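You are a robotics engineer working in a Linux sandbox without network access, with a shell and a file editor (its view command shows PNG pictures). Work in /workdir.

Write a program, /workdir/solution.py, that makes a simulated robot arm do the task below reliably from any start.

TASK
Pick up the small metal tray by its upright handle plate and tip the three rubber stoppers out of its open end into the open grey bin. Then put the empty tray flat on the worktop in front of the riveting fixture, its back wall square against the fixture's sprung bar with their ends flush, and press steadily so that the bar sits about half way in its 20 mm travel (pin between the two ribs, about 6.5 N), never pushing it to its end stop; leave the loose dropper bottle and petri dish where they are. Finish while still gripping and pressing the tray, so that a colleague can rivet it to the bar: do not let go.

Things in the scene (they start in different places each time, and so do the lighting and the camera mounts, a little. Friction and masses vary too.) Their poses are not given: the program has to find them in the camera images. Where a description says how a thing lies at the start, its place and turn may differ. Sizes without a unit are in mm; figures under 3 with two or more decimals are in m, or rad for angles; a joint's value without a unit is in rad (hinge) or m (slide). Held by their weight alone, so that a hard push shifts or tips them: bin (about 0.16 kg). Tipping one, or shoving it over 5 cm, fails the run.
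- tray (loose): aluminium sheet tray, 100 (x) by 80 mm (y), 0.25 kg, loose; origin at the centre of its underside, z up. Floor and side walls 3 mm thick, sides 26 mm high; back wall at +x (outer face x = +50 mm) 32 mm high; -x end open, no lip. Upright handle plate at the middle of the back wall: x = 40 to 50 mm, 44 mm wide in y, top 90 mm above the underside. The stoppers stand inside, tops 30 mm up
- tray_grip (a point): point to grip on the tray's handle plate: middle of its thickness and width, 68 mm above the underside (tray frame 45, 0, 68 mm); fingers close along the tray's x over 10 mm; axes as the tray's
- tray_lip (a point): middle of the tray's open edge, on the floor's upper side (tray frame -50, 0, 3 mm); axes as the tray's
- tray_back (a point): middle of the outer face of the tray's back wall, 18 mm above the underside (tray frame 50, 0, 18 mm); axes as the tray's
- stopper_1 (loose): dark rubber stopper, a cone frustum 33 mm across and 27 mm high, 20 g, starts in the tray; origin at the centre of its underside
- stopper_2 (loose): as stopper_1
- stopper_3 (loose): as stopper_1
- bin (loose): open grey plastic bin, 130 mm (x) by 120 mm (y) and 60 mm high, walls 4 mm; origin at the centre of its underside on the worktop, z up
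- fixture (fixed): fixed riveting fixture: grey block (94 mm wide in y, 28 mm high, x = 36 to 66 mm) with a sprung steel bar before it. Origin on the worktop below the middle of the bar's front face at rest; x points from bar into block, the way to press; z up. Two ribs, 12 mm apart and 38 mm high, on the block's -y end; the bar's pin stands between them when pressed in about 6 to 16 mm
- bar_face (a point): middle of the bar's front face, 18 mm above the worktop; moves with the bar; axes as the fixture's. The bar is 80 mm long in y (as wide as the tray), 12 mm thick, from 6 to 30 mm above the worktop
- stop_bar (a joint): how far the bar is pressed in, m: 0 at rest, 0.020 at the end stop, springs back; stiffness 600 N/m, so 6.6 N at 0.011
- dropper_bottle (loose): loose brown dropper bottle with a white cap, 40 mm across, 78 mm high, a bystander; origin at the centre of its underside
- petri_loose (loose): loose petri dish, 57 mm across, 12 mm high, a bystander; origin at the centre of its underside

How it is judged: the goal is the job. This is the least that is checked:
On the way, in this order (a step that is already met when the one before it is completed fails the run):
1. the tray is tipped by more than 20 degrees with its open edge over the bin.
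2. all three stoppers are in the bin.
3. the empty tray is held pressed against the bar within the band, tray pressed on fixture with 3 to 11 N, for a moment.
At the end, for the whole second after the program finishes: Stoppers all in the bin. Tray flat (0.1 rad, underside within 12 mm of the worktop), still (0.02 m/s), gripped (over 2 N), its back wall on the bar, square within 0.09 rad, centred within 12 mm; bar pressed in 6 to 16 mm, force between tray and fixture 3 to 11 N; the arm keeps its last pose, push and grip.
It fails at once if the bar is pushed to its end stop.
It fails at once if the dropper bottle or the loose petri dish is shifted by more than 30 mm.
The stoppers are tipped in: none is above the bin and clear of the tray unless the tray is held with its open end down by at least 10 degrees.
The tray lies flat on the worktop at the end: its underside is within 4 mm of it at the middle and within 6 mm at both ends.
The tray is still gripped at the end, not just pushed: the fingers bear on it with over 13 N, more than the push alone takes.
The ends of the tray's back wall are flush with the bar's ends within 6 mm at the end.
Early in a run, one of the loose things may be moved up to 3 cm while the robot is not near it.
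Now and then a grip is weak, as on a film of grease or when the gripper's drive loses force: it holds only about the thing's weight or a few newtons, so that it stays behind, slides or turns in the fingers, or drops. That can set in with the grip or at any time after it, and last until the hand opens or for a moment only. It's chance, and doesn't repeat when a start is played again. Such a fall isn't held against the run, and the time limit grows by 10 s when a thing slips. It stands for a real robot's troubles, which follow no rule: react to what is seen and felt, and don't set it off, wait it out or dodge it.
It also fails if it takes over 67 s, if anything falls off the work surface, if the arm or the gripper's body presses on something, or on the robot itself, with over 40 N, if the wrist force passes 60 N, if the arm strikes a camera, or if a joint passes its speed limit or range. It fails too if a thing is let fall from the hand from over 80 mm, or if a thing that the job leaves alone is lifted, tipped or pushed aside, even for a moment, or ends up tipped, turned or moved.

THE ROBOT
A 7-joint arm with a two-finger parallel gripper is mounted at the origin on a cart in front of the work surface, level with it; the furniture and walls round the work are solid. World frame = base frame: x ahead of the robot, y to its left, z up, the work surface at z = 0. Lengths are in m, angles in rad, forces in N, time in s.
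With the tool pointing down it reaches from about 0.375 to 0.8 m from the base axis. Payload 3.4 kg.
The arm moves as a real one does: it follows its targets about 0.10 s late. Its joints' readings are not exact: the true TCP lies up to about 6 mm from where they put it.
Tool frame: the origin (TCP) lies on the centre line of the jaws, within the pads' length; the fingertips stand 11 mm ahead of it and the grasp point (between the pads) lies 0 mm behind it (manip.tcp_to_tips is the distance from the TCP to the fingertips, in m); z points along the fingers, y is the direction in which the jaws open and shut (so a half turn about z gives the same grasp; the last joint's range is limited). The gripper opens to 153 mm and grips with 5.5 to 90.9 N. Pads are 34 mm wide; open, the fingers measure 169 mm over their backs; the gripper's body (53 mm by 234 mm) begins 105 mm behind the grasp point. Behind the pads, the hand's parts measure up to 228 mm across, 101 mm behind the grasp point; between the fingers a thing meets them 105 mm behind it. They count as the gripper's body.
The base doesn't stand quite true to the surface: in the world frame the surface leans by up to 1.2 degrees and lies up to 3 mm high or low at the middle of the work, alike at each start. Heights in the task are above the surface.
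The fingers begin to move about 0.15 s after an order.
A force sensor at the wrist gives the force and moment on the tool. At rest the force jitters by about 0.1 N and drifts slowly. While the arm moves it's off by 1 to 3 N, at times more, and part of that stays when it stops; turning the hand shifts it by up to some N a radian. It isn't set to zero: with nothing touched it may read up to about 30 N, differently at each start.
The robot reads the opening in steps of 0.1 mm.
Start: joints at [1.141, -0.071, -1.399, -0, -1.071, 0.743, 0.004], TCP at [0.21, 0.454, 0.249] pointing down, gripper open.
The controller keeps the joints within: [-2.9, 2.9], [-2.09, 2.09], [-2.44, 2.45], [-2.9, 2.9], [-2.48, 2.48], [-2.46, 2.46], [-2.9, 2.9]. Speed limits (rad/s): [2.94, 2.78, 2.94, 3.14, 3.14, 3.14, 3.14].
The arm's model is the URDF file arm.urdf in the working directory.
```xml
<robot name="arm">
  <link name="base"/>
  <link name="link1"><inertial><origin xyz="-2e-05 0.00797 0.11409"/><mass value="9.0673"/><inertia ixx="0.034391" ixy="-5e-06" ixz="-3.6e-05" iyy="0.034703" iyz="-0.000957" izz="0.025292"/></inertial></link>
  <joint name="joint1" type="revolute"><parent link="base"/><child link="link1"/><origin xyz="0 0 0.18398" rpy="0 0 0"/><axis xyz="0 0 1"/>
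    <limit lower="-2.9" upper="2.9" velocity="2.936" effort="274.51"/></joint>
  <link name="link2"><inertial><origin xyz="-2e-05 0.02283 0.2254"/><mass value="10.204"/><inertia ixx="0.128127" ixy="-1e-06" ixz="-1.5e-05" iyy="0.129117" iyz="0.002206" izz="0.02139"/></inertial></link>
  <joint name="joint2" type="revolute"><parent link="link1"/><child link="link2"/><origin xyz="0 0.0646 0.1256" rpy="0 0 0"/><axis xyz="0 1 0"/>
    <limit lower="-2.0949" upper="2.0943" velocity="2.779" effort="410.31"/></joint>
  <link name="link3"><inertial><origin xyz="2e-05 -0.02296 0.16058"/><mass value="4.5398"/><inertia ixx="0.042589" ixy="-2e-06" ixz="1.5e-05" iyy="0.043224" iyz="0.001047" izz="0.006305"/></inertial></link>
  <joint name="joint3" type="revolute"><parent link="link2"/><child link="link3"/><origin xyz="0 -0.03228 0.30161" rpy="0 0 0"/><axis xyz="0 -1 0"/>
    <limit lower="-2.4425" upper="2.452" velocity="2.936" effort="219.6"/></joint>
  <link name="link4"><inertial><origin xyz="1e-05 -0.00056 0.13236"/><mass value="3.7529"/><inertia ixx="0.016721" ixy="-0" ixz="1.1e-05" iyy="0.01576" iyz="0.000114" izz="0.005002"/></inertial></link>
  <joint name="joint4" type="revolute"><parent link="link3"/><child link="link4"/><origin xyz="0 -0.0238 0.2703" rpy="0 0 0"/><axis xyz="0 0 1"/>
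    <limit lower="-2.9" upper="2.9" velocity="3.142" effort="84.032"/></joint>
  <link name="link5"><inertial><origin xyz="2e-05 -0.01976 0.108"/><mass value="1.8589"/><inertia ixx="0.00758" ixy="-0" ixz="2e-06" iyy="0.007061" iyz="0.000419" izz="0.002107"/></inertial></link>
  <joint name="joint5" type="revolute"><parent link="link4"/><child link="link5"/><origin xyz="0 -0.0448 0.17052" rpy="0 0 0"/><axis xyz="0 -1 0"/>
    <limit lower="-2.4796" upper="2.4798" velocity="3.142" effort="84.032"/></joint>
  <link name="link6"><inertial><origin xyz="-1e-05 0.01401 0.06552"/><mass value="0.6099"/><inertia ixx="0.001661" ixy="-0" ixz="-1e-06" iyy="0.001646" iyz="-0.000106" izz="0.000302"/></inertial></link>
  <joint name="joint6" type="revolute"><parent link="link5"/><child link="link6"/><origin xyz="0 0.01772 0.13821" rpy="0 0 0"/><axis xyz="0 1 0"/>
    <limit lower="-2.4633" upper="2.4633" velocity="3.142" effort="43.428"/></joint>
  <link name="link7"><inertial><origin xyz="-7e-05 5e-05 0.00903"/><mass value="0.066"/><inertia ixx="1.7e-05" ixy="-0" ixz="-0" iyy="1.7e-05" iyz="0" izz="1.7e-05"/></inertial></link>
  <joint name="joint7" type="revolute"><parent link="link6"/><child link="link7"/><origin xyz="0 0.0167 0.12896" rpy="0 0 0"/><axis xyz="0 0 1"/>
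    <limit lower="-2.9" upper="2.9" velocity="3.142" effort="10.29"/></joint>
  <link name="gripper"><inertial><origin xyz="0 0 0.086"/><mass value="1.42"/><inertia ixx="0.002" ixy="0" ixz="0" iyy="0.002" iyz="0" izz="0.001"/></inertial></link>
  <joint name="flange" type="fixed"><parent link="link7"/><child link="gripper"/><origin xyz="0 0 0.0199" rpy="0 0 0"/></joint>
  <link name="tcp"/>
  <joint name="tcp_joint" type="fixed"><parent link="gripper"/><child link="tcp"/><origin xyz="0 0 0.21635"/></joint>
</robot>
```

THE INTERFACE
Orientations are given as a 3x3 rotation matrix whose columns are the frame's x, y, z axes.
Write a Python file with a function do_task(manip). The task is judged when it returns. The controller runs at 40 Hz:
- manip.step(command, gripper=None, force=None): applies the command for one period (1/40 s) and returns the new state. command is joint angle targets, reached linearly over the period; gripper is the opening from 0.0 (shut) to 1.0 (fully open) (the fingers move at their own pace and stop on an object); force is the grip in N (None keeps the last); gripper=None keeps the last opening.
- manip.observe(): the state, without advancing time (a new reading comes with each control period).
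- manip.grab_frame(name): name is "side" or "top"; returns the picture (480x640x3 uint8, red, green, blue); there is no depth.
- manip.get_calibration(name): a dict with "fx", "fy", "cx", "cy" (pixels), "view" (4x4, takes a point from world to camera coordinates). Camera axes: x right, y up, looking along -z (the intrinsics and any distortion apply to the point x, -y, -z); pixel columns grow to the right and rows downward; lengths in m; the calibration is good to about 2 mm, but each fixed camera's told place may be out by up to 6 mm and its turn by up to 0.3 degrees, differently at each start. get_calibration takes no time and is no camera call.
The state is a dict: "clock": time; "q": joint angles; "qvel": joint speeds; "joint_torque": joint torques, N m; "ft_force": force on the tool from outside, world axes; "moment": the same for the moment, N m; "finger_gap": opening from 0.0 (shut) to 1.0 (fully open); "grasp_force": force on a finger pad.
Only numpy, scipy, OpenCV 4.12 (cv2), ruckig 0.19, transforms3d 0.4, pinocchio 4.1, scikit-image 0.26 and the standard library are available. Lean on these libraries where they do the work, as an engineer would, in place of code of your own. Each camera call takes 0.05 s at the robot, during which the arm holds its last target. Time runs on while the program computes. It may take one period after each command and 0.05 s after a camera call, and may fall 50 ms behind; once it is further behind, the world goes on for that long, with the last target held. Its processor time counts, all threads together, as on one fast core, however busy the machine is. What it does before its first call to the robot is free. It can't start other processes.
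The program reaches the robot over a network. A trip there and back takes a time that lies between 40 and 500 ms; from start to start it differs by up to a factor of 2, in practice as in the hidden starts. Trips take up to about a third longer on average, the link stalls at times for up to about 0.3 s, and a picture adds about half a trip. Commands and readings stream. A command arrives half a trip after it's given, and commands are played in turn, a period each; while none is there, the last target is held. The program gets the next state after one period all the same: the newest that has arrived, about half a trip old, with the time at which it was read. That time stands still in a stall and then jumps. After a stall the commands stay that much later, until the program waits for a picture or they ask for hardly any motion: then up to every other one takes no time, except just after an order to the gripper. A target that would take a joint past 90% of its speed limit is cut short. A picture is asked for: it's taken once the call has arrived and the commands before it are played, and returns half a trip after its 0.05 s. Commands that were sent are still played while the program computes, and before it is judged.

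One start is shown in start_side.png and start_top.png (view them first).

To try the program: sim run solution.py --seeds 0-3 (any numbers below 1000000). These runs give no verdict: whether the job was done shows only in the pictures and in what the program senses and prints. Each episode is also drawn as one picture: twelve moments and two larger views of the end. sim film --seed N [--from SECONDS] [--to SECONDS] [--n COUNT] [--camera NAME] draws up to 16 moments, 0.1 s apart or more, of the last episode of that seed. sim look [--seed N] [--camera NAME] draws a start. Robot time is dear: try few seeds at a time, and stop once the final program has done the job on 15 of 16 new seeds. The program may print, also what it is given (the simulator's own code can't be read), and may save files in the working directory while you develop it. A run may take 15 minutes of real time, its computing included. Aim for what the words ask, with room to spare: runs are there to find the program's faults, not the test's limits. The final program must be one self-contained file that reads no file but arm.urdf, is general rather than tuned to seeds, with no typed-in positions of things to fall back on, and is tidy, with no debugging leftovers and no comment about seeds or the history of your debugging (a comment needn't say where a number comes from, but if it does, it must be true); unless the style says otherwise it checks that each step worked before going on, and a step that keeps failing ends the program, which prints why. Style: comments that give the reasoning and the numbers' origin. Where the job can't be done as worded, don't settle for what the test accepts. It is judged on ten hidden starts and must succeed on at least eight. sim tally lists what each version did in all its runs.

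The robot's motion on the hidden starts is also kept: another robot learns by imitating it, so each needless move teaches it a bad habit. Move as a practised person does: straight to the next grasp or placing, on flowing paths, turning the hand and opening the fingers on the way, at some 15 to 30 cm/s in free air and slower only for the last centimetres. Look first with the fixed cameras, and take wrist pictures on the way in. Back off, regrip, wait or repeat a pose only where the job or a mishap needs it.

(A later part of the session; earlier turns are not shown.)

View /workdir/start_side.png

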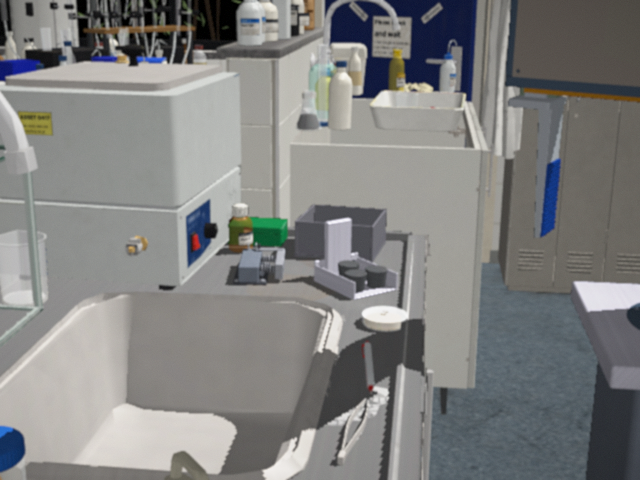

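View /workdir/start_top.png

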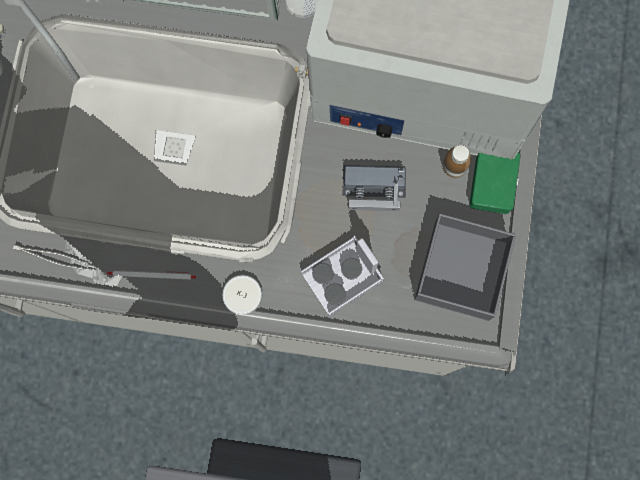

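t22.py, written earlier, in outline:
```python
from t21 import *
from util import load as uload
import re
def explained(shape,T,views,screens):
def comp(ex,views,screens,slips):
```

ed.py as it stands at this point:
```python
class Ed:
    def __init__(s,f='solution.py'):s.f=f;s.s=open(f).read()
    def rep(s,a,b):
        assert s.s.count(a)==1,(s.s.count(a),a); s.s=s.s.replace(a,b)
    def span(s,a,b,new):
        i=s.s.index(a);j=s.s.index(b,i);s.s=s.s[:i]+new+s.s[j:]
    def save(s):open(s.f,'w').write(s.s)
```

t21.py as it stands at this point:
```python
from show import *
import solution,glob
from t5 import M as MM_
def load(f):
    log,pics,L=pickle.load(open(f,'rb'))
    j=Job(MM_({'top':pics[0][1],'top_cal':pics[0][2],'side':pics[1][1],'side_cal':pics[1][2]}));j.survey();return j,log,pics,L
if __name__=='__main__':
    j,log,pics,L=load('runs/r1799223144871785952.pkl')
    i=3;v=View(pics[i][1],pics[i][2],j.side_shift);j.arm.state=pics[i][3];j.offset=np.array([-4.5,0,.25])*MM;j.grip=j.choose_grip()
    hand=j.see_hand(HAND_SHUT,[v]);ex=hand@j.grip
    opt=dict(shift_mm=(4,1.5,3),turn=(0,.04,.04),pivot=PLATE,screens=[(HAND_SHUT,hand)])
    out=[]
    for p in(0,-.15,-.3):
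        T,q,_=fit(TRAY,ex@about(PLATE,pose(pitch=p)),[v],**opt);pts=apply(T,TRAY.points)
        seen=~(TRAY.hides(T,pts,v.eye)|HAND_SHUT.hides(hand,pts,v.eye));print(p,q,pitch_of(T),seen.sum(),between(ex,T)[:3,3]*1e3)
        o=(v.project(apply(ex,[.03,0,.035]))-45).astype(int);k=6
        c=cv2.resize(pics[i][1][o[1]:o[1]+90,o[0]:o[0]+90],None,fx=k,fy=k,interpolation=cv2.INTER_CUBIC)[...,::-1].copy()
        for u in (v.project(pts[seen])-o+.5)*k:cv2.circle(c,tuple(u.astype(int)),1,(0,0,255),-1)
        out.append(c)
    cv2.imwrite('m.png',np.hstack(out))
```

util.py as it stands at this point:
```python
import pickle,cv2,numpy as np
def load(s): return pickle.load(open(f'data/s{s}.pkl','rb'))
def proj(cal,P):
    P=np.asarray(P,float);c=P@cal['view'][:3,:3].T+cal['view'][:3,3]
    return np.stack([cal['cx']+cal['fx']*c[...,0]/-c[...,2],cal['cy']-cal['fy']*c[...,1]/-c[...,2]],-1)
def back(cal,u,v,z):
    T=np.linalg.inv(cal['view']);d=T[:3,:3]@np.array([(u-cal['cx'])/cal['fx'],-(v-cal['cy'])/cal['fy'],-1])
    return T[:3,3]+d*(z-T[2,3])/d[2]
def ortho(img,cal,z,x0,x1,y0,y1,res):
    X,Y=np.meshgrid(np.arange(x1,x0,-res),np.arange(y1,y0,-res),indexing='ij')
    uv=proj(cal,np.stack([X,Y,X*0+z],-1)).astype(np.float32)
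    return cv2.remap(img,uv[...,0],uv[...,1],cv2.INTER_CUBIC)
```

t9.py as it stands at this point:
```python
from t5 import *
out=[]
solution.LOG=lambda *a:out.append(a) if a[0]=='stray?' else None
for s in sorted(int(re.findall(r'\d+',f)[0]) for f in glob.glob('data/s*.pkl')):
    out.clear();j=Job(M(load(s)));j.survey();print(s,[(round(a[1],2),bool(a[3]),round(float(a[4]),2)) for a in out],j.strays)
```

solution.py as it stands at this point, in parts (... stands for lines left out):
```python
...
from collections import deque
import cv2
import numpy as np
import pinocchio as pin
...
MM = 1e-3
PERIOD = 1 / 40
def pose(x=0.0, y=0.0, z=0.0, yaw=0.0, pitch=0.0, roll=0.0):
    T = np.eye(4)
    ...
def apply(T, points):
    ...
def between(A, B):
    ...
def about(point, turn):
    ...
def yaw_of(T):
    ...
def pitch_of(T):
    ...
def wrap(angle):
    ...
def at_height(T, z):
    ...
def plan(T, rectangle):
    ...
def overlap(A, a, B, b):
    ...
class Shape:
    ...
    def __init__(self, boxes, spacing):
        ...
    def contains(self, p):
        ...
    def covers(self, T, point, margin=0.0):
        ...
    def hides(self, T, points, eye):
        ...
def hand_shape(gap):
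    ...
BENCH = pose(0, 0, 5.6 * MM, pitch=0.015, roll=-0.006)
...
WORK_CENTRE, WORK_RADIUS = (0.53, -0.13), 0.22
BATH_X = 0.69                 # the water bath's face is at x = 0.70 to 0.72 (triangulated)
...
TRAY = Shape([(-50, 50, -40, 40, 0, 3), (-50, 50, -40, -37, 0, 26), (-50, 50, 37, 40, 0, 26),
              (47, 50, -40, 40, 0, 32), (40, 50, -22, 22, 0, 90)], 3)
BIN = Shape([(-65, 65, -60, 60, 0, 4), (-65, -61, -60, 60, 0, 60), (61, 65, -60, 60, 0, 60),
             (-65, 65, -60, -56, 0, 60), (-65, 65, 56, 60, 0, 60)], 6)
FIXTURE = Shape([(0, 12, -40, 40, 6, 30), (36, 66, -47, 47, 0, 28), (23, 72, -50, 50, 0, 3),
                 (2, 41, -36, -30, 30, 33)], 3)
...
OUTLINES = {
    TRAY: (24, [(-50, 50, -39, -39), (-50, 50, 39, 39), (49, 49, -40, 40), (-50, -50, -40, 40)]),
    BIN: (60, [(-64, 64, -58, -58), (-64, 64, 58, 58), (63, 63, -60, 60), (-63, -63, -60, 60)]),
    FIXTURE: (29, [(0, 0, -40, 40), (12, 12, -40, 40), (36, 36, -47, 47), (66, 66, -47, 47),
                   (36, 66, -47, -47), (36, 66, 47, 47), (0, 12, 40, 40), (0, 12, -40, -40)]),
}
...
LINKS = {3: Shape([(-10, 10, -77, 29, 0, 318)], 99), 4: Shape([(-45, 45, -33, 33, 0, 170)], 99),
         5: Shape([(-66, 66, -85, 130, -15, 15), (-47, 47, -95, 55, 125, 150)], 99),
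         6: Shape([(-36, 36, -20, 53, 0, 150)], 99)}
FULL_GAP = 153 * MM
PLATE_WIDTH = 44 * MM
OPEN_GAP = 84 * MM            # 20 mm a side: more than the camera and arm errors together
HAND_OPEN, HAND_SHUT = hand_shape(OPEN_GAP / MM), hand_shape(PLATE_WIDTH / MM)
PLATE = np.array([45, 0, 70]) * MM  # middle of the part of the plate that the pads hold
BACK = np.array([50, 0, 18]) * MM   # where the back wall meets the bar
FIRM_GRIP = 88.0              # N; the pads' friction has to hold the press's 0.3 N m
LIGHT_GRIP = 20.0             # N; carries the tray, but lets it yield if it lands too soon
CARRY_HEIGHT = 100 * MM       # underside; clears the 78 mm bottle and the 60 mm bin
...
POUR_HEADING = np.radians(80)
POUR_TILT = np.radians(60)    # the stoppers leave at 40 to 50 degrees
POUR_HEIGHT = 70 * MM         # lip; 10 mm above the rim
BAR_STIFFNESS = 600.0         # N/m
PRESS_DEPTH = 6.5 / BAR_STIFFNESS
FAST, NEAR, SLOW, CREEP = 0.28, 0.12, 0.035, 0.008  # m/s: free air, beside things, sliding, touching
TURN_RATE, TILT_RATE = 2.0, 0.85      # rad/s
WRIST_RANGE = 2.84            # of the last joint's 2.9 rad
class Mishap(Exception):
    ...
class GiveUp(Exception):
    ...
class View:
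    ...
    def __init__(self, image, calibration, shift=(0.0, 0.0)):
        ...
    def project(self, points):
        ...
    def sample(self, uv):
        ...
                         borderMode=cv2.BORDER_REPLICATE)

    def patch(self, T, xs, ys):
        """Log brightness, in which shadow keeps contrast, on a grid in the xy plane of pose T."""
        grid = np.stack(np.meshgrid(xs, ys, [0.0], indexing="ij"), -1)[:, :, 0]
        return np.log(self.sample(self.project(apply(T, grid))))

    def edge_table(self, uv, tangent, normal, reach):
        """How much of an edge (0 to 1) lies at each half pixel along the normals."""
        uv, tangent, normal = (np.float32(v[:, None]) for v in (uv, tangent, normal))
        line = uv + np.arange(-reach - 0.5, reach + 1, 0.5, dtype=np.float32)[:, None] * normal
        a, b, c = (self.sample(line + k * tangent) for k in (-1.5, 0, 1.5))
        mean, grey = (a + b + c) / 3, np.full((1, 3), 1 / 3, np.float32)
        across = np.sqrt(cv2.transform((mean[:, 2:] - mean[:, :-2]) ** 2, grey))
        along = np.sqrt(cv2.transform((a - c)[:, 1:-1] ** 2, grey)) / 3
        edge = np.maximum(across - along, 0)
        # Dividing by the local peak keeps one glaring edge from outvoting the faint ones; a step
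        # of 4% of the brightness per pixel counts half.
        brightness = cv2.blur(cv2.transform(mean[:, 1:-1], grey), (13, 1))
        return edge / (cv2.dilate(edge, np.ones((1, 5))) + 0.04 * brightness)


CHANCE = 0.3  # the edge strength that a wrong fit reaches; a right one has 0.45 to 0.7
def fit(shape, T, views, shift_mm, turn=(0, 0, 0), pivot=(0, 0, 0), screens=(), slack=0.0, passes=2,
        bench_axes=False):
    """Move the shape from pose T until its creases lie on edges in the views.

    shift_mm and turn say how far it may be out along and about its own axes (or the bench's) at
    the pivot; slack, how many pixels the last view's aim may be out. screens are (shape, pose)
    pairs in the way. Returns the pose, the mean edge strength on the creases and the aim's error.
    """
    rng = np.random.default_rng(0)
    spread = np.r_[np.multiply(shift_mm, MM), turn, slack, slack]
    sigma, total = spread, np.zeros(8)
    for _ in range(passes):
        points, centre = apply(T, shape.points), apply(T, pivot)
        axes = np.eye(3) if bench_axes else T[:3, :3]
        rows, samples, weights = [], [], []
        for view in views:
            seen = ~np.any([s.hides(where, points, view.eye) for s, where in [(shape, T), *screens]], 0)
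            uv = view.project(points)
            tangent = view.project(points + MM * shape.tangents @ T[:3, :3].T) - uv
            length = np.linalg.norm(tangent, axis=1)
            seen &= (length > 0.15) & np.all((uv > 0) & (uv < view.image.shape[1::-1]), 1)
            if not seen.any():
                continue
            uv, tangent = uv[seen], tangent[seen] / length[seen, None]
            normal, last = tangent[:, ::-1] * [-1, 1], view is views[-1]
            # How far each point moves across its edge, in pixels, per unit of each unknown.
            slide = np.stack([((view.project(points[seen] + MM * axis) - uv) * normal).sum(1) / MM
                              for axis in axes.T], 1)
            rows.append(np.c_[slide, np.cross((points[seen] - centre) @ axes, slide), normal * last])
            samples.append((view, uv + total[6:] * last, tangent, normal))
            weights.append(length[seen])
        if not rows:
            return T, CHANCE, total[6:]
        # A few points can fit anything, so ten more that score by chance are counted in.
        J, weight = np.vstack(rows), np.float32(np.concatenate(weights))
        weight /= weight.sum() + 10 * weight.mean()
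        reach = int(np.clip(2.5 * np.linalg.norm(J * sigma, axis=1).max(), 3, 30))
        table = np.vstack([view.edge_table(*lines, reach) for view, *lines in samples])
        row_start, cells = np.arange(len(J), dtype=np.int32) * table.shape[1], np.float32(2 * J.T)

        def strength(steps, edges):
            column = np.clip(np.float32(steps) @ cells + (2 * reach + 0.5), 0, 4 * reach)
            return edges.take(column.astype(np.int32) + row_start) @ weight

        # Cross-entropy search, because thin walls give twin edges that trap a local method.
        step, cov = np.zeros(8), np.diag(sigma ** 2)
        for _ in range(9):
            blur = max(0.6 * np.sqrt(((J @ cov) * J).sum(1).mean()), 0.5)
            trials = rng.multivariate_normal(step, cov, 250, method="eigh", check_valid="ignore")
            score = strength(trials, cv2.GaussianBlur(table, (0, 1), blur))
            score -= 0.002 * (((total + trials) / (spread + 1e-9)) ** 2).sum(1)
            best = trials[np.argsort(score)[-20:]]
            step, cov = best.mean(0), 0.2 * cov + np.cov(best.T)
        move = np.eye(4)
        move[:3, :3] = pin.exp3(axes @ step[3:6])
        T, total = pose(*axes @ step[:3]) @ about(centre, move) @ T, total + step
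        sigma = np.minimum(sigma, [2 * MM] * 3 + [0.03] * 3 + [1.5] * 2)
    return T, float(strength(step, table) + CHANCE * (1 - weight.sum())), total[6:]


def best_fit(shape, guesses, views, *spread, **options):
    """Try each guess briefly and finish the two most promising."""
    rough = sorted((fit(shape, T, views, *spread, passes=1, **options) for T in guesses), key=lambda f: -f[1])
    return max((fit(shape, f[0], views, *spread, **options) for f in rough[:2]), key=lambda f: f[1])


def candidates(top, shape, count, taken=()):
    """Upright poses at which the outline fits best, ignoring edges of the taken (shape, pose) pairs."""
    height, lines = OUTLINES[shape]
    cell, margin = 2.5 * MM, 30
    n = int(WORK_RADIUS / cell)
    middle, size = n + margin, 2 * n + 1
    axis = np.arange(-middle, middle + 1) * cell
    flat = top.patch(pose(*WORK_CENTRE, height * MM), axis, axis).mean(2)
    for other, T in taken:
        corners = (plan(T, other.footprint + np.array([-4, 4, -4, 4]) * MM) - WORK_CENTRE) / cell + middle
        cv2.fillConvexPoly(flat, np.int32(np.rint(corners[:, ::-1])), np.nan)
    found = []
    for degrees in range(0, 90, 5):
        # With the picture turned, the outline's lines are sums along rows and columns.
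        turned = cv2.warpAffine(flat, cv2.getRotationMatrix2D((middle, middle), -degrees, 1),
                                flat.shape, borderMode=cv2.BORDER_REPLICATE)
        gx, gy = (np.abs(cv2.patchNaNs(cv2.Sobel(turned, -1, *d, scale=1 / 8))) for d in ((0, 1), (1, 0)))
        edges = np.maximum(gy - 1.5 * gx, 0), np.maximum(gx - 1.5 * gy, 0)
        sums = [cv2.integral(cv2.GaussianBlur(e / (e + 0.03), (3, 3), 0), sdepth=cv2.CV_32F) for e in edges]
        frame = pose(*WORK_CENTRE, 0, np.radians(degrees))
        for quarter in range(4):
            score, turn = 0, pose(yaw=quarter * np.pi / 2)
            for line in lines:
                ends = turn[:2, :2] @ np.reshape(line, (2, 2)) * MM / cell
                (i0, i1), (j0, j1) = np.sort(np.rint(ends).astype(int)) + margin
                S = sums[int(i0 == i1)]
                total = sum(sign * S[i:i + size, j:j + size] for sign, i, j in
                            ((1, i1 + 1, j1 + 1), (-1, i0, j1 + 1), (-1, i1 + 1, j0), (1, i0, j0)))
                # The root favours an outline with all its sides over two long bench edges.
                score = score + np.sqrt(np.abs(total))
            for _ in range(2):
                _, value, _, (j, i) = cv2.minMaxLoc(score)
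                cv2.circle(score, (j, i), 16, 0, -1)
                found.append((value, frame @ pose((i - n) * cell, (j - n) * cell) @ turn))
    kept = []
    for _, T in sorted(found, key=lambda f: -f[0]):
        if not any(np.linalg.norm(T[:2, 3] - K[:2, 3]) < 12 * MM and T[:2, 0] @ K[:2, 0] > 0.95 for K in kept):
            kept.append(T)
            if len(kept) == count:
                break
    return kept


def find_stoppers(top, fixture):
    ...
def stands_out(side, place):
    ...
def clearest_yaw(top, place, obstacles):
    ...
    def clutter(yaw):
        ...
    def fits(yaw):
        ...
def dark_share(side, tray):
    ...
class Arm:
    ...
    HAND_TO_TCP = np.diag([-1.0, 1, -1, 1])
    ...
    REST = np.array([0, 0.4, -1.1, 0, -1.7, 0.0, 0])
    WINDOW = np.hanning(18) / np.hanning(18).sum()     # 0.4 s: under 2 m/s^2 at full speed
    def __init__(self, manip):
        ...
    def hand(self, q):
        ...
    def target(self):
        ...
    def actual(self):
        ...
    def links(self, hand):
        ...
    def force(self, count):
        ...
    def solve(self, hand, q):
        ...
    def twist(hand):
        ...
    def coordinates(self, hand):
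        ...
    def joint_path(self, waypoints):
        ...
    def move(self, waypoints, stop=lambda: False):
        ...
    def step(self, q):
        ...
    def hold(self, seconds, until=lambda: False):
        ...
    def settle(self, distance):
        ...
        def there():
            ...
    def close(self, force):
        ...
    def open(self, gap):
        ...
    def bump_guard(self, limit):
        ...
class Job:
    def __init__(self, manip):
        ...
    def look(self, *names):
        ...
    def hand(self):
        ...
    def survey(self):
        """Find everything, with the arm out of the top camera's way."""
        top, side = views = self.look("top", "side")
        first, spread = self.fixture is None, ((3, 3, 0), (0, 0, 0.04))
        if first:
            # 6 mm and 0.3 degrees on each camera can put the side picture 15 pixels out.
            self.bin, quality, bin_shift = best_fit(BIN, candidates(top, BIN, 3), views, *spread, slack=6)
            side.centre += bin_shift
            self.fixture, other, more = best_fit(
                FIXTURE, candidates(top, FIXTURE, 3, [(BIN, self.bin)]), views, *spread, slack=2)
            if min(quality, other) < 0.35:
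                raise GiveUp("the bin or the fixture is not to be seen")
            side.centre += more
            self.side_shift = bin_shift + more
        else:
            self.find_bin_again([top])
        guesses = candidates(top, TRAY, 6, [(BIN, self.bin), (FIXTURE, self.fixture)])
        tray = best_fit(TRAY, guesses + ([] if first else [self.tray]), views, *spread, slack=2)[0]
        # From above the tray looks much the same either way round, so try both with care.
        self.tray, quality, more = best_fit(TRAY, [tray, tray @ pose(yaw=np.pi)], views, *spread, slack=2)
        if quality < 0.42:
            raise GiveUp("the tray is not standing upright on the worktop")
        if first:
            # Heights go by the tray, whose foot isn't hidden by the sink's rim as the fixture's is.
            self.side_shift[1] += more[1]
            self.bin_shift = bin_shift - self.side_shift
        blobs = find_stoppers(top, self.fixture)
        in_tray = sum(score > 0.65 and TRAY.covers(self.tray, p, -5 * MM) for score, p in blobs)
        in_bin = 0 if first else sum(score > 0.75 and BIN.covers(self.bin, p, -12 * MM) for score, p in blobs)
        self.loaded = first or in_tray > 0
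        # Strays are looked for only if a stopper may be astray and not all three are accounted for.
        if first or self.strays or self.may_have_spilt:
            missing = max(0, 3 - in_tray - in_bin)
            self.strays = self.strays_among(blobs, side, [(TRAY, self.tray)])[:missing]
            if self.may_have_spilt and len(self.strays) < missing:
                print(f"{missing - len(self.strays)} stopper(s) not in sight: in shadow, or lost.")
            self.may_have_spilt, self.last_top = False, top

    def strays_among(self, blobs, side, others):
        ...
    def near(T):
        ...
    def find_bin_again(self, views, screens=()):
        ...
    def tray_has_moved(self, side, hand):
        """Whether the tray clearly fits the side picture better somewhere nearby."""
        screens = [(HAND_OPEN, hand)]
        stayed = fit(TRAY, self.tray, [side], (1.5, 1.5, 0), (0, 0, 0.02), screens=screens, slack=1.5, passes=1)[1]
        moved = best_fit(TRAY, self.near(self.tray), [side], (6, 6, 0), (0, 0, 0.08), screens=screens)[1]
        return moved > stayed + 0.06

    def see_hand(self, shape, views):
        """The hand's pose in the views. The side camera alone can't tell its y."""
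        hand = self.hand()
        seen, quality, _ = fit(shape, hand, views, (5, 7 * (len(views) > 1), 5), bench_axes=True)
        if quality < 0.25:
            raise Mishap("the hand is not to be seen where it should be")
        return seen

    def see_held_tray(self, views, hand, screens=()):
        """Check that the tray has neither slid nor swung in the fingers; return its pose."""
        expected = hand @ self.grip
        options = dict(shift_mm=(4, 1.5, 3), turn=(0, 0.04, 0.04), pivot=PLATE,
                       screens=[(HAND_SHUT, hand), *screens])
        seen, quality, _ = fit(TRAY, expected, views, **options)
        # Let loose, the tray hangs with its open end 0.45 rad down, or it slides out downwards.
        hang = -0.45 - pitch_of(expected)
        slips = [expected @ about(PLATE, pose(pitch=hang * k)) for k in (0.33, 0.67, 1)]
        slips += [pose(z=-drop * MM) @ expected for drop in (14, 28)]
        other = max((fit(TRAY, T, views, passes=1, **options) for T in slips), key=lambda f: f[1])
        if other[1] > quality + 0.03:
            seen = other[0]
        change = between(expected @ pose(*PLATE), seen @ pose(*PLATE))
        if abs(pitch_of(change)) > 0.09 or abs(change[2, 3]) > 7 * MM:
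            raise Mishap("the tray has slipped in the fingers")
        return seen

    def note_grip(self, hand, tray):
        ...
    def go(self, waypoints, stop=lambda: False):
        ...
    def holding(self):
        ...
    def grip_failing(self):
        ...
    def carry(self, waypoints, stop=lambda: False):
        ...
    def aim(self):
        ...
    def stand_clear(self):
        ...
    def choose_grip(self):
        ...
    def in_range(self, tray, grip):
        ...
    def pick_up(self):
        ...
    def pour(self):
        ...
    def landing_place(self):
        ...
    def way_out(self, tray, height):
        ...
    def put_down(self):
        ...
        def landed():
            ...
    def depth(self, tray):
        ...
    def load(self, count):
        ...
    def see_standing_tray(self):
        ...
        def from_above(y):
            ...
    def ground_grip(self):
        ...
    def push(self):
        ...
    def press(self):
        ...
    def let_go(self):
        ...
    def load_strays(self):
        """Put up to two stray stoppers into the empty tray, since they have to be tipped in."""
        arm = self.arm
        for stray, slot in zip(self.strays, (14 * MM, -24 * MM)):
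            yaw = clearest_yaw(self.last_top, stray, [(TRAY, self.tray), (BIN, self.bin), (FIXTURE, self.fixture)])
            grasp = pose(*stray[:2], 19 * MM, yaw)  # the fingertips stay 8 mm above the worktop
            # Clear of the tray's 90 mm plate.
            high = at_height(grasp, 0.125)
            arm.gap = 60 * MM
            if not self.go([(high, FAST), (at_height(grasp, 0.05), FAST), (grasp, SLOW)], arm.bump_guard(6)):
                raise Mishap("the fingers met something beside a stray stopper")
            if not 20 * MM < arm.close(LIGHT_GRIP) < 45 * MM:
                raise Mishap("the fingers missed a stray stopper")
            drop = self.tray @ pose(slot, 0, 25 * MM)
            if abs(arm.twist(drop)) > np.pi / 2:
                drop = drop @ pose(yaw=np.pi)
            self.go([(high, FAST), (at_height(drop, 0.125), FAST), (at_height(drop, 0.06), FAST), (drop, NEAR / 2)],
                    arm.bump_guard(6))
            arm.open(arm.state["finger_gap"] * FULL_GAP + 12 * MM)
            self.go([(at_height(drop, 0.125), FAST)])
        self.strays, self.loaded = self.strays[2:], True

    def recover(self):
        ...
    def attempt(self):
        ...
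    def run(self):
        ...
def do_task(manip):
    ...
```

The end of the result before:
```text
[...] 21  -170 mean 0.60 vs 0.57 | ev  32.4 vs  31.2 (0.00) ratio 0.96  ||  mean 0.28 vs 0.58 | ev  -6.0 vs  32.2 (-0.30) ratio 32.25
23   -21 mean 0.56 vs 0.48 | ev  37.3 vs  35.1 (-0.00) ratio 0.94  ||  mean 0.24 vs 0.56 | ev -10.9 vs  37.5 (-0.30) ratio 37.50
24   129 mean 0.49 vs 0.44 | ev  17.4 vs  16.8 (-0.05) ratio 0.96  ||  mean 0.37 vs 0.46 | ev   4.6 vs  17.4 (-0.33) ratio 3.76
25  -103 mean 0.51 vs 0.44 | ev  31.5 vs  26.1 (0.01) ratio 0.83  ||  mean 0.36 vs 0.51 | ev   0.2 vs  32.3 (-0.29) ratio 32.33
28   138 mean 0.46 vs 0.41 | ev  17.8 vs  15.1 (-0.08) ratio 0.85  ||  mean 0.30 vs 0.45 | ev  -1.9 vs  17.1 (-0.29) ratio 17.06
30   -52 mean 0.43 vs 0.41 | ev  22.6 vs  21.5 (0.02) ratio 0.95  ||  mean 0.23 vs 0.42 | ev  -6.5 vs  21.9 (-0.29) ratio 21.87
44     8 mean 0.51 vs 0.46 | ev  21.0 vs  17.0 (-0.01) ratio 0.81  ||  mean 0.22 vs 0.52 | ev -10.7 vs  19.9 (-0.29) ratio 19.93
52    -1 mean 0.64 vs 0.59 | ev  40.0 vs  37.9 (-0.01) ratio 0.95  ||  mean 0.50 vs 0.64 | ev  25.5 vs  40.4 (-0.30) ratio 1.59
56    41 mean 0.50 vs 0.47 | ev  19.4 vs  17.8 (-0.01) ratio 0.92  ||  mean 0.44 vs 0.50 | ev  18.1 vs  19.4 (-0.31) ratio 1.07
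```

```bash
cd /workdir && cat > t23.py <<'E'
import glob,pickle,numpy as np
np.set_printoptions(precision=1,suppress=True)
for f in sorted(glob.glob('runs/*.pkl')):
    log,pics,L=pickle.load(open(f,'rb'))
    print(f[-10:],[f"{a[1]:.2f}/{a[2]:.2f} z{a[3][2]:.0f} p{a[4]:.2f}" for a in L if a[0]=='held'][:8])
E
python t23.py
```

```text
924243.pkl ['0.44/0.40 z2 p-0.03', '0.62/0.46 z2 p0.02', '0.56/0.41 z-3 p0.02', '0.55/0.37 z-2 p0.03']
470208.pkl ['0.55/0.47 z1 p-0.00', '0.55/0.53 z2 p0.04', '0.45/0.28 z2 p0.05', '0.44/0.26 z2 p0.06', '0.49/0.43 z3 p0.01', '0.47/0.38 z3 p0.01', '0.44/0.32 z2 p0.03', '0.49/0.44 z3 p-0.00']
296968.pkl ['0.51/0.51 z-2 p0.01', '0.57/0.55 z-2 p0.01', '0.44/0.36 z0 p0.03', '0.45/0.37 z0 p0.03', '0.45/0.36 z2 p0.03', '0.46/0.34 z-0 p0.03', '0.46/0.38 z2 p0.03', '0.46/0.38 z-0 p0.03']
861366.pkl ['0.55/0.50 z0 p0.00', '0.63/0.60 z-1 p0.02', '0.44/0.37 z1 p0.03', '0.47/0.41 z2 p-0.00', '0.47/0.39 z3 p0.01', '0.48/0.40 z2 p0.01', '0.48/0.39 z2 p0.01', '0.47/0.43 z1 p0.01']
853951.pkl ['0.53/0.51 z-3 p0.02', '0.52/0.51 z-2 p-0.01', '0.48/0.35 z-2 p0.05', '0.42/0.35 z-3 p0.02', '0.42/0.36 z-2 p0.01']
321058.pkl ['0.44/0.43 z-1 p0.01', '0.46/0.44 z-2 p0.01', '0.48/0.44 z0 p-0.00', '0.52/0.47 z-0 p0.02', '0.52/0.48 z-0 p0.00']
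987682.pkl ['0.57/0.47 z-0 p0.01', '0.55/0.50 z1 p0.01', '0.54/0.41 z1 p0.02', '0.48/0.41 z-0 p0.02', '0.50/0.41 z1 p-0.01']
835784.pkl ['0.56/0.49 z-2 p0.00', '0.56/0.47 z-8 p-0.00', '0.47/0.37 z-4 p0.04', '0.44/0.38 z-4 p0.06', '0.44/0.38 z-4 p0.02']
362648.pkl ['0.56/0.50 z-2 p0.00', '0.58/0.51 z5 p0.00', '0.50/0.46 z-2 p0.02', '0.44/0.40 z-2 p0.02', '0.47/0.39 z-2 p0.01', '0.48/0.42 z-1 p0.01']
091189.pkl ['0.50/0.43 z0 p0.00', '0.57/0.47 z0 p-0.00', '0.56/0.52 z-3 p0.01', '0.00/0.00 z-4 p0.00', '0.00/0.00 z0 p-0.00', '0.00/0.00 z0 p-0.00', '0.61/0.55 z-0 p0.01', '0.00/0.47 z0 p0.00']
105586.pkl ['0.48/0.37 z-2 p-0.00', '0.63/0.59 z-3 p0.00']
335480.pkl ['0.49/0.42 z0 p0.00', '0.54/0.51 z1 p0.00', '0.53/0.47 z-0 p0.01', '0.55/0.48 z0 p0.00', '0.54/0.48 z0 p-0.00']
701049.pkl ['0.43/0.42 z-4 p-0.11', '0.44/0.42 z0 p-0.01', '0.60/0.54 z-0 p-0.01', '0.57/0.52 z-2 p0.03', '0.55/0.52 z-1 p0.00', '0.56/0.52 z-1 p0.00']
862199.pkl ['0.52/0.37 z-1 p0.00', '0.62/0.58 z-1 p0.00', '0.54/0.51 z-1 p0.00', '0.63/0.46 z-1 p-0.02', '0.51/0.40 z2 p0.03', '0.47/0.43 z0 p-0.01', '0.47/0.41 z-1 p0.02']
519197.pkl ['0.46/0.39 z-3 p-0.01', '0.42/0.36 z-3 p-0.01']
217781.pkl ['0.56/0.50 z-1 p-0.01']
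554552.pkl ['0.51/0.45 z0 p-0.00', '0.19/0.24 z5 p0.26']
889197.pkl ['0.56/0.49 z-0 p-0.01', '0.64/0.60 z-1 p-0.00']
785952.pkl ['0.52/0.65 z-4 p-0.30', '0.53/0.62 z-4 p-0.30']
```

```bash
cd /workdir && cat > t24.py <<'E'
from t22 import *
f=glob.glob('runs/*701049.pkl')[0];j,log,pics,L=load(f);out=[]
for i in(3,7):
    v=View(pics[i][1],pics[i][2],j.side_shift);j.arm.state=pics[i][3];j.grip=j.choose_grip()
    hand=j.see_hand(HAND_SHUT,[v]);ex=hand@j.grip;sc=[(HAND_SHUT,hand)]
    T,q,_=fit(TRAY,ex,[v],(4,1.5,3),(0,.04,.04),PLATE,sc);print(q,pitch_of(T),explained(TRAY,T,[v],sc))
    T,q,_=fit(TRAY,ex,[v],(4,1.5,3),(0,0,.04),PLATE,sc);print(q,pitch_of(T),explained(TRAY,T,[v],sc))
    pts=apply(T,TRAY.points);seen=~(TRAY.hides(T,pts,v.eye)|HAND_SHUT.hides(hand,pts,v.eye))
    o=(v.project(apply(ex,[.0,0,.035]))-55).astype(int);k=6
    c=cv2.resize(pics[i][1][o[1]:o[1]+110,o[0]:o[0]+110],None,fx=k,fy=k,interpolation=cv2.INTER_CUBIC)[...,::-1].copy()
    for u in (v.project(pts[seen])-o+.5)*k:cv2.circle(c,tuple(u.astype(int)),1,(0,0,255),-1)
    out.append(c)
cv2.imwrite('m.png',np.hstack(out))
E
OMP_NUM_THREADS=1 python t24.py
```

View /workdir/m.png

```text
0.42762863636016846 -0.10936199966632296 22.255093517975318
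0.33931243419647217 -0.002510812506676575 4.554915626925544
0.42543673515319824 -0.01219765916297983 19.155591475624867
0.4311371445655823 -0.002468853867510959 18.42217959837668
```

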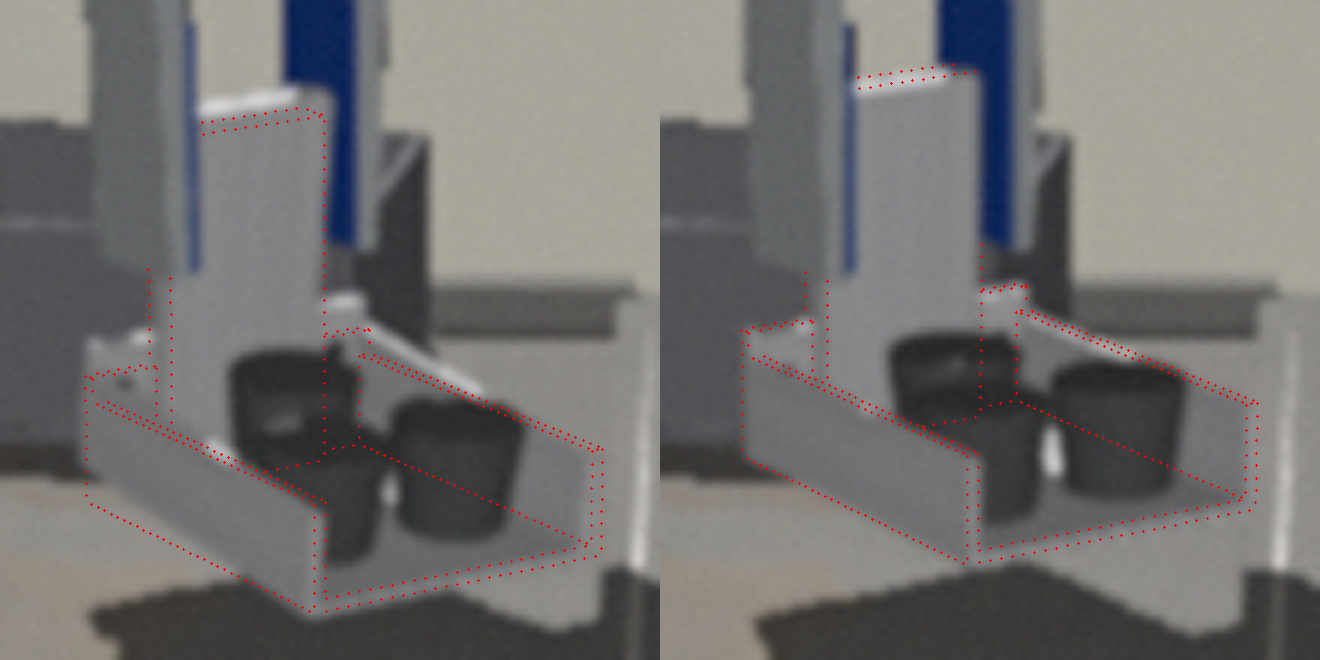

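```bash
cd /workdir && cat > p1.py <<'E'
import sys
from ed import Ed
for f in('solution.py','sol_with_logs.py'):
    e=Ed(f);dev=f!='solution.py'
    e.rep('''    def edge_table(self''','''    def creases(self, shape, T, screens):
        """The crease points in sight of a shape at pose T: place, pixel, direction and pixels per mm."""
        points = apply(T, shape.points)
        seen = ~np.any([s.hides(where, points, self.eye) for s, where in [(shape, T), *screens]], 0)
        uv = self.project(points)
        tangent = self.project(points + MM * shape.tangents @ T[:3, :3].T) - uv
        length = np.linalg.norm(tangent, axis=1)
        seen &= (length > 0.15) & np.all((uv > 0) & (uv < self.image.shape[1::-1]), 1)
        return points[seen], uv[seen], tangent[seen] / length[seen, None], length[seen]

    def edge_table(self''')
    e.span('''        points, centre = apply(T, shape.points), apply(T, pivot)''','''        if not rows:''','''        centre, axes = apply(T, pivot), np.eye(3) if bench_axes else T[:3, :3]
        rows, samples, weights = [], [], []
        for view in views:
            points, uv, tangent, length = view.creases(shape, T, screens)
            if not len(points):
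                continue
            normal, last = tangent[:, ::-1] * [-1, 1], view is views[-1]
            # How far each point moves across its edge, in pixels, per unit of each unknown.
            slide = np.stack([((view.project(points + MM * axis) - uv) * normal).sum(1) / MM for axis in axes.T], 1)
            rows.append(np.c_[slide, np.cross((points - centre) @ axes, slide), normal * last])
            samples.append((view, uv + total[6:] * last, tangent, normal))
            weights.append(length)
''')
    e.rep('''def candidates(top''','''def explains_more(shape, T, rival, views, screens):
    """Whether the shape accounts for clearly more edge in the views at pose T than at the rival.

    A fit's mean strength can flatter a wrong pose: seen end-on, several creases may pile up on
    one strong edge, a shadow's say. Here each stretch of edge counts once.
    """
    totals = np.zeros(2)
    for view in views:
        for i, where in enumerate((T, rival)):
            _, uv, tangent, length = view.creases(shape, where, screens)
            if len(uv):
                edge = view.edge_table(uv, tangent, tangent[:, ::-1] * [-1, 1], 3)[:, 6]
                crowd = np.exp(-((uv[:, None] - uv) ** 2).sum(2) / 3) @ length
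                totals[i] += (edge - CHANCE) @ (length / crowd)
    # The tray totals 10 to 40 in the side picture at its true pose, and mostly under 10 elsewhere.
    return totals[0] > 1.2 * totals[1] + 2


def candidates(top''')
    e.span('''        stayed = fit(TRAY, self.tray''','''    def see_hand''','''        stayed, old, shift = fit(TRAY, self.tray, [side], (1.5, 1.5, 0), (0, 0, 0.02), screens=screens, passes=1)
        moved, new, _ = best_fit(TRAY, self.near(self.tray), [side], (6, 6, 0), (0, 0, 0.08), screens=screens)
'''.replace('old, shift','old, _').replace('(1.5, 1.5, 0), (0, 0, 0.02), screens=screens, passes=1)','(1.5, 1.5, 0), (0, 0, 0.02), screens=screens, slack=1.5,\n                             passes=1)')
    +('        LOG("moved?", old, new, (moved - self.tray)[:2, 3] * 1e3)\n' if dev else '')+'''        return new > old + 0.06 and explains_more(TRAY, moved, stayed, [side], screens)

''')
    e.rep('''        expected = hand @ self.grip
        options = dict(shift_mm=(4, 1.5, 3), turn=(0, 0.04, 0.04), pivot=PLATE,
                       screens=[(HAND_SHUT, hand), *screens])
''','''        expected, screens = hand @ self.grip, [(HAND_SHUT, hand), *screens]
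        options = dict(shift_mm=(4, 1.5, 3), turn=(0, 0.04, 0.04), pivot=PLATE, screens=screens)
''')
    e.rep('''            raise Mishap("the tray has slipped in the fingers")
        return seen
''','''            stayed = fit(TRAY, expected, views, (4, 1.5, 1.5), (0, 0.01, 0.04), PLATE, screens)[0]
            if explains_more(TRAY, seen, stayed, views, screens):
                raise Mishap("the tray has slipped in the fingers")
            return stayed
        return seen
''')
    e.rep('''        self.loaded = first or in_tray > 0
''','''        # In a tray that has been tipped out, a dark patch is a shadow; press() checks that again.
        in_tray *= self.loaded
        self.loaded = first or in_tray > 0
''')
    e.rep('''            self.go([(at_height(drop, 0.125), FAST)])
        self.strays, self.loaded = self.strays[2:], True
''','''            self.strays, self.loaded = self.strays[1:], True
            self.go([(at_height(drop, 0.125), FAST)])
''')
    e.save()
E
python p1.py && cat > t25.py <<'E'
from t21 import *
from util import load as uload
import re
for f in sorted(glob.glob('runs/*.pkl')):
    j,log,pics,L=load(f);r=[]
    for i,p in enumerate(pics):
        st=p[3];H=A.hand(st['q'])
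        if p[0]=='side' and abs(st['finger_gap']*153-44)<3 and .083<H[2,3]<.11 and abs(pitch_of(H))<.1:
            v=View(p[1],p[2],j.side_shift);j.arm.state=st;j.offset=np.zeros(3)
            hand=j.see_hand(HAND_SHUT,[v]);h=.06 if H[2,3]<.097 else .075
            G=[np.linalg.inv(pose(.045,0,h,t)) for t in(0,np.pi)];q=[fit(TRAY,hand@g,[v],(4,2,3))[1] for g in G];j.grip=G[int(q[0]<q[1]-.1)]
            try:j.see_held_tray([v],hand);r.append('ok')
            except Mishap:r.append('SLIP')
    print(f[-10:],r,'dark',[round(a[1],3) for a in L if a[0]=='dark'])
rng=np.random.default_rng(0)
for s in sorted(int(re.findall(r'\d+',f)[0]) for f in glob.glob('data/s*.pkl')):
    d=uload(s);j=Job(MM_(d));j.survey();v=View(d['side'],d['side_cal'],j.side_shift);T=j.tray;r=[]
    for ex in(T,T@about(PLATE,pose(pitch=.15)),T@about(PLATE,pose(pitch=.3)),pose(z=.014)@T,pose(z=.028)@T):
        j.grip=np.linalg.inv(pose(.045,0,.06))
        try:j.see_held_tray([v],ex@pose(.045,0,.06));r.append('ok  ')
        except Mishap:r.append('SLIP')
    m=[]
    for dx,dy in((0,0),(.008,0),(.02,0),(0,.025),(-.015,-.015)):
        j.tray=pose(dx,dy)@T;m.append(int(j.tray_has_moved(v,j.tray@pose(.045,0,.116))))
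    print(s,f'{np.degrees(yaw_of(T)):5.0f}',*r,m)
E
OMP_NUM_THREADS=1 python t25.py
```

```text
924243.pkl ['ok'] dark [0.0]
470208.pkl ['ok', 'ok', 'ok', 'ok'] dark [0.0, 0.0, 0.0, 0.0]
296968.pkl ['ok', 'ok', 'ok', 'ok', 'ok', 'ok'] dark [0.0, 0.0, 0.0, 0.0, 0.0, 0.0]
861366.pkl ['ok', 'ok', 'ok', 'ok', 'ok', 'ok'] dark [0.0, 0.0, 0.0, 0.0, 0.0, 0.0]
853951.pkl ['ok'] dark [0.0]
321058.pkl ['ok'] dark [0.0]
987682.pkl ['ok'] dark [0.0]
835784.pkl ['ok', 'ok'] dark [0.0]
362648.pkl ['ok', 'ok'] dark [0.0]
091189.pkl ['ok', 'ok'] dark [0.0, 0.0]
105586.pkl ['ok'] dark []
335480.pkl ['ok'] dark [0.0]
701049.pkl ['SLIP', 'ok'] dark [0.0]
862199.pkl ['ok', 'ok'] dark [0.004]
519197.pkl ['ok', 'ok'] dark []
217781.pkl ['ok'] dark []
554552.pkl ['ok'] dark []
889197.pkl ['ok'] dark []
785952.pkl ['ok', 'ok'] dark []
0   -61 ok   SLIP SLIP SLIP SLIP [0, 0, 1, 1, 1]
1   -48 ok   ok   SLIP SLIP SLIP [0, 0, 1, 0, 1]
2   -34 ok   SLIP SLIP SLIP SLIP [0, 0, 1, 1, 1]
3    -5 ok   SLIP SLIP SLIP SLIP [0, 1, 1, 1, 1]
4    70 ok   SLIP SLIP SLIP SLIP [0, 0, 1, 0, 1]
5   -80 ok   SLIP SLIP SLIP SLIP [0, 0, 1, 0, 1]
6   -95 ok   SLIP SLIP SLIP SLIP [0, 0, 1, 0, 1]
7     6 ok   SLIP SLIP SLIP SLIP [0, 1, 1, 1, 1]
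8    69 ok   ok   SLIP SLIP SLIP [0, 0, 1, 0, 1]
9    37 ok   SLIP SLIP ok   SLIP [0, 0, 1, 0, 1]
10   -28 ok   SLIP SLIP SLIP SLIP [0, 1, 1, 1, 1]
11  -106 ok   SLIP SLIP ok   SLIP [0, 0, 1, 1, 1]
12    82 ok   SLIP SLIP SLIP SLIP [0, 0, 1, 1, 1]
13   163 ok   SLIP SLIP SLIP SLIP [0, 0, 1, 0, 1]
20   -92 ok   SLIP SLIP SLIP SLIP [0, 0, 1, 0, 1]
21  -170 ok   SLIP SLIP SLIP SLIP [0, 0, 1, 1, 1]
23   -21 ok   SLIP SLIP SLIP SLIP [0, 1, 1, 1, 1]
24   129 ok   SLIP SLIP SLIP SLIP [0, 0, 1, 0, 1]
25  -103 ok   SLIP SLIP SLIP SLIP [0, 0, 1, 0, 1]
28   138 ok   SLIP SLIP SLIP SLIP [0, 1, 1, 0, 1]
30   -52 ok   ok   SLIP ok   SLIP [0, 0, 1, 0, 1]
44     8 ok   SLIP SLIP SLIP SLIP [0, 1, 1, 1, 1]
52    -1 ok   SLIP SLIP SLIP SLIP [0, 1, 1, 1, 1]
56    41 ok   SLIP SLIP SLIP SLIP [0, 0, 1, 0, 1]
```

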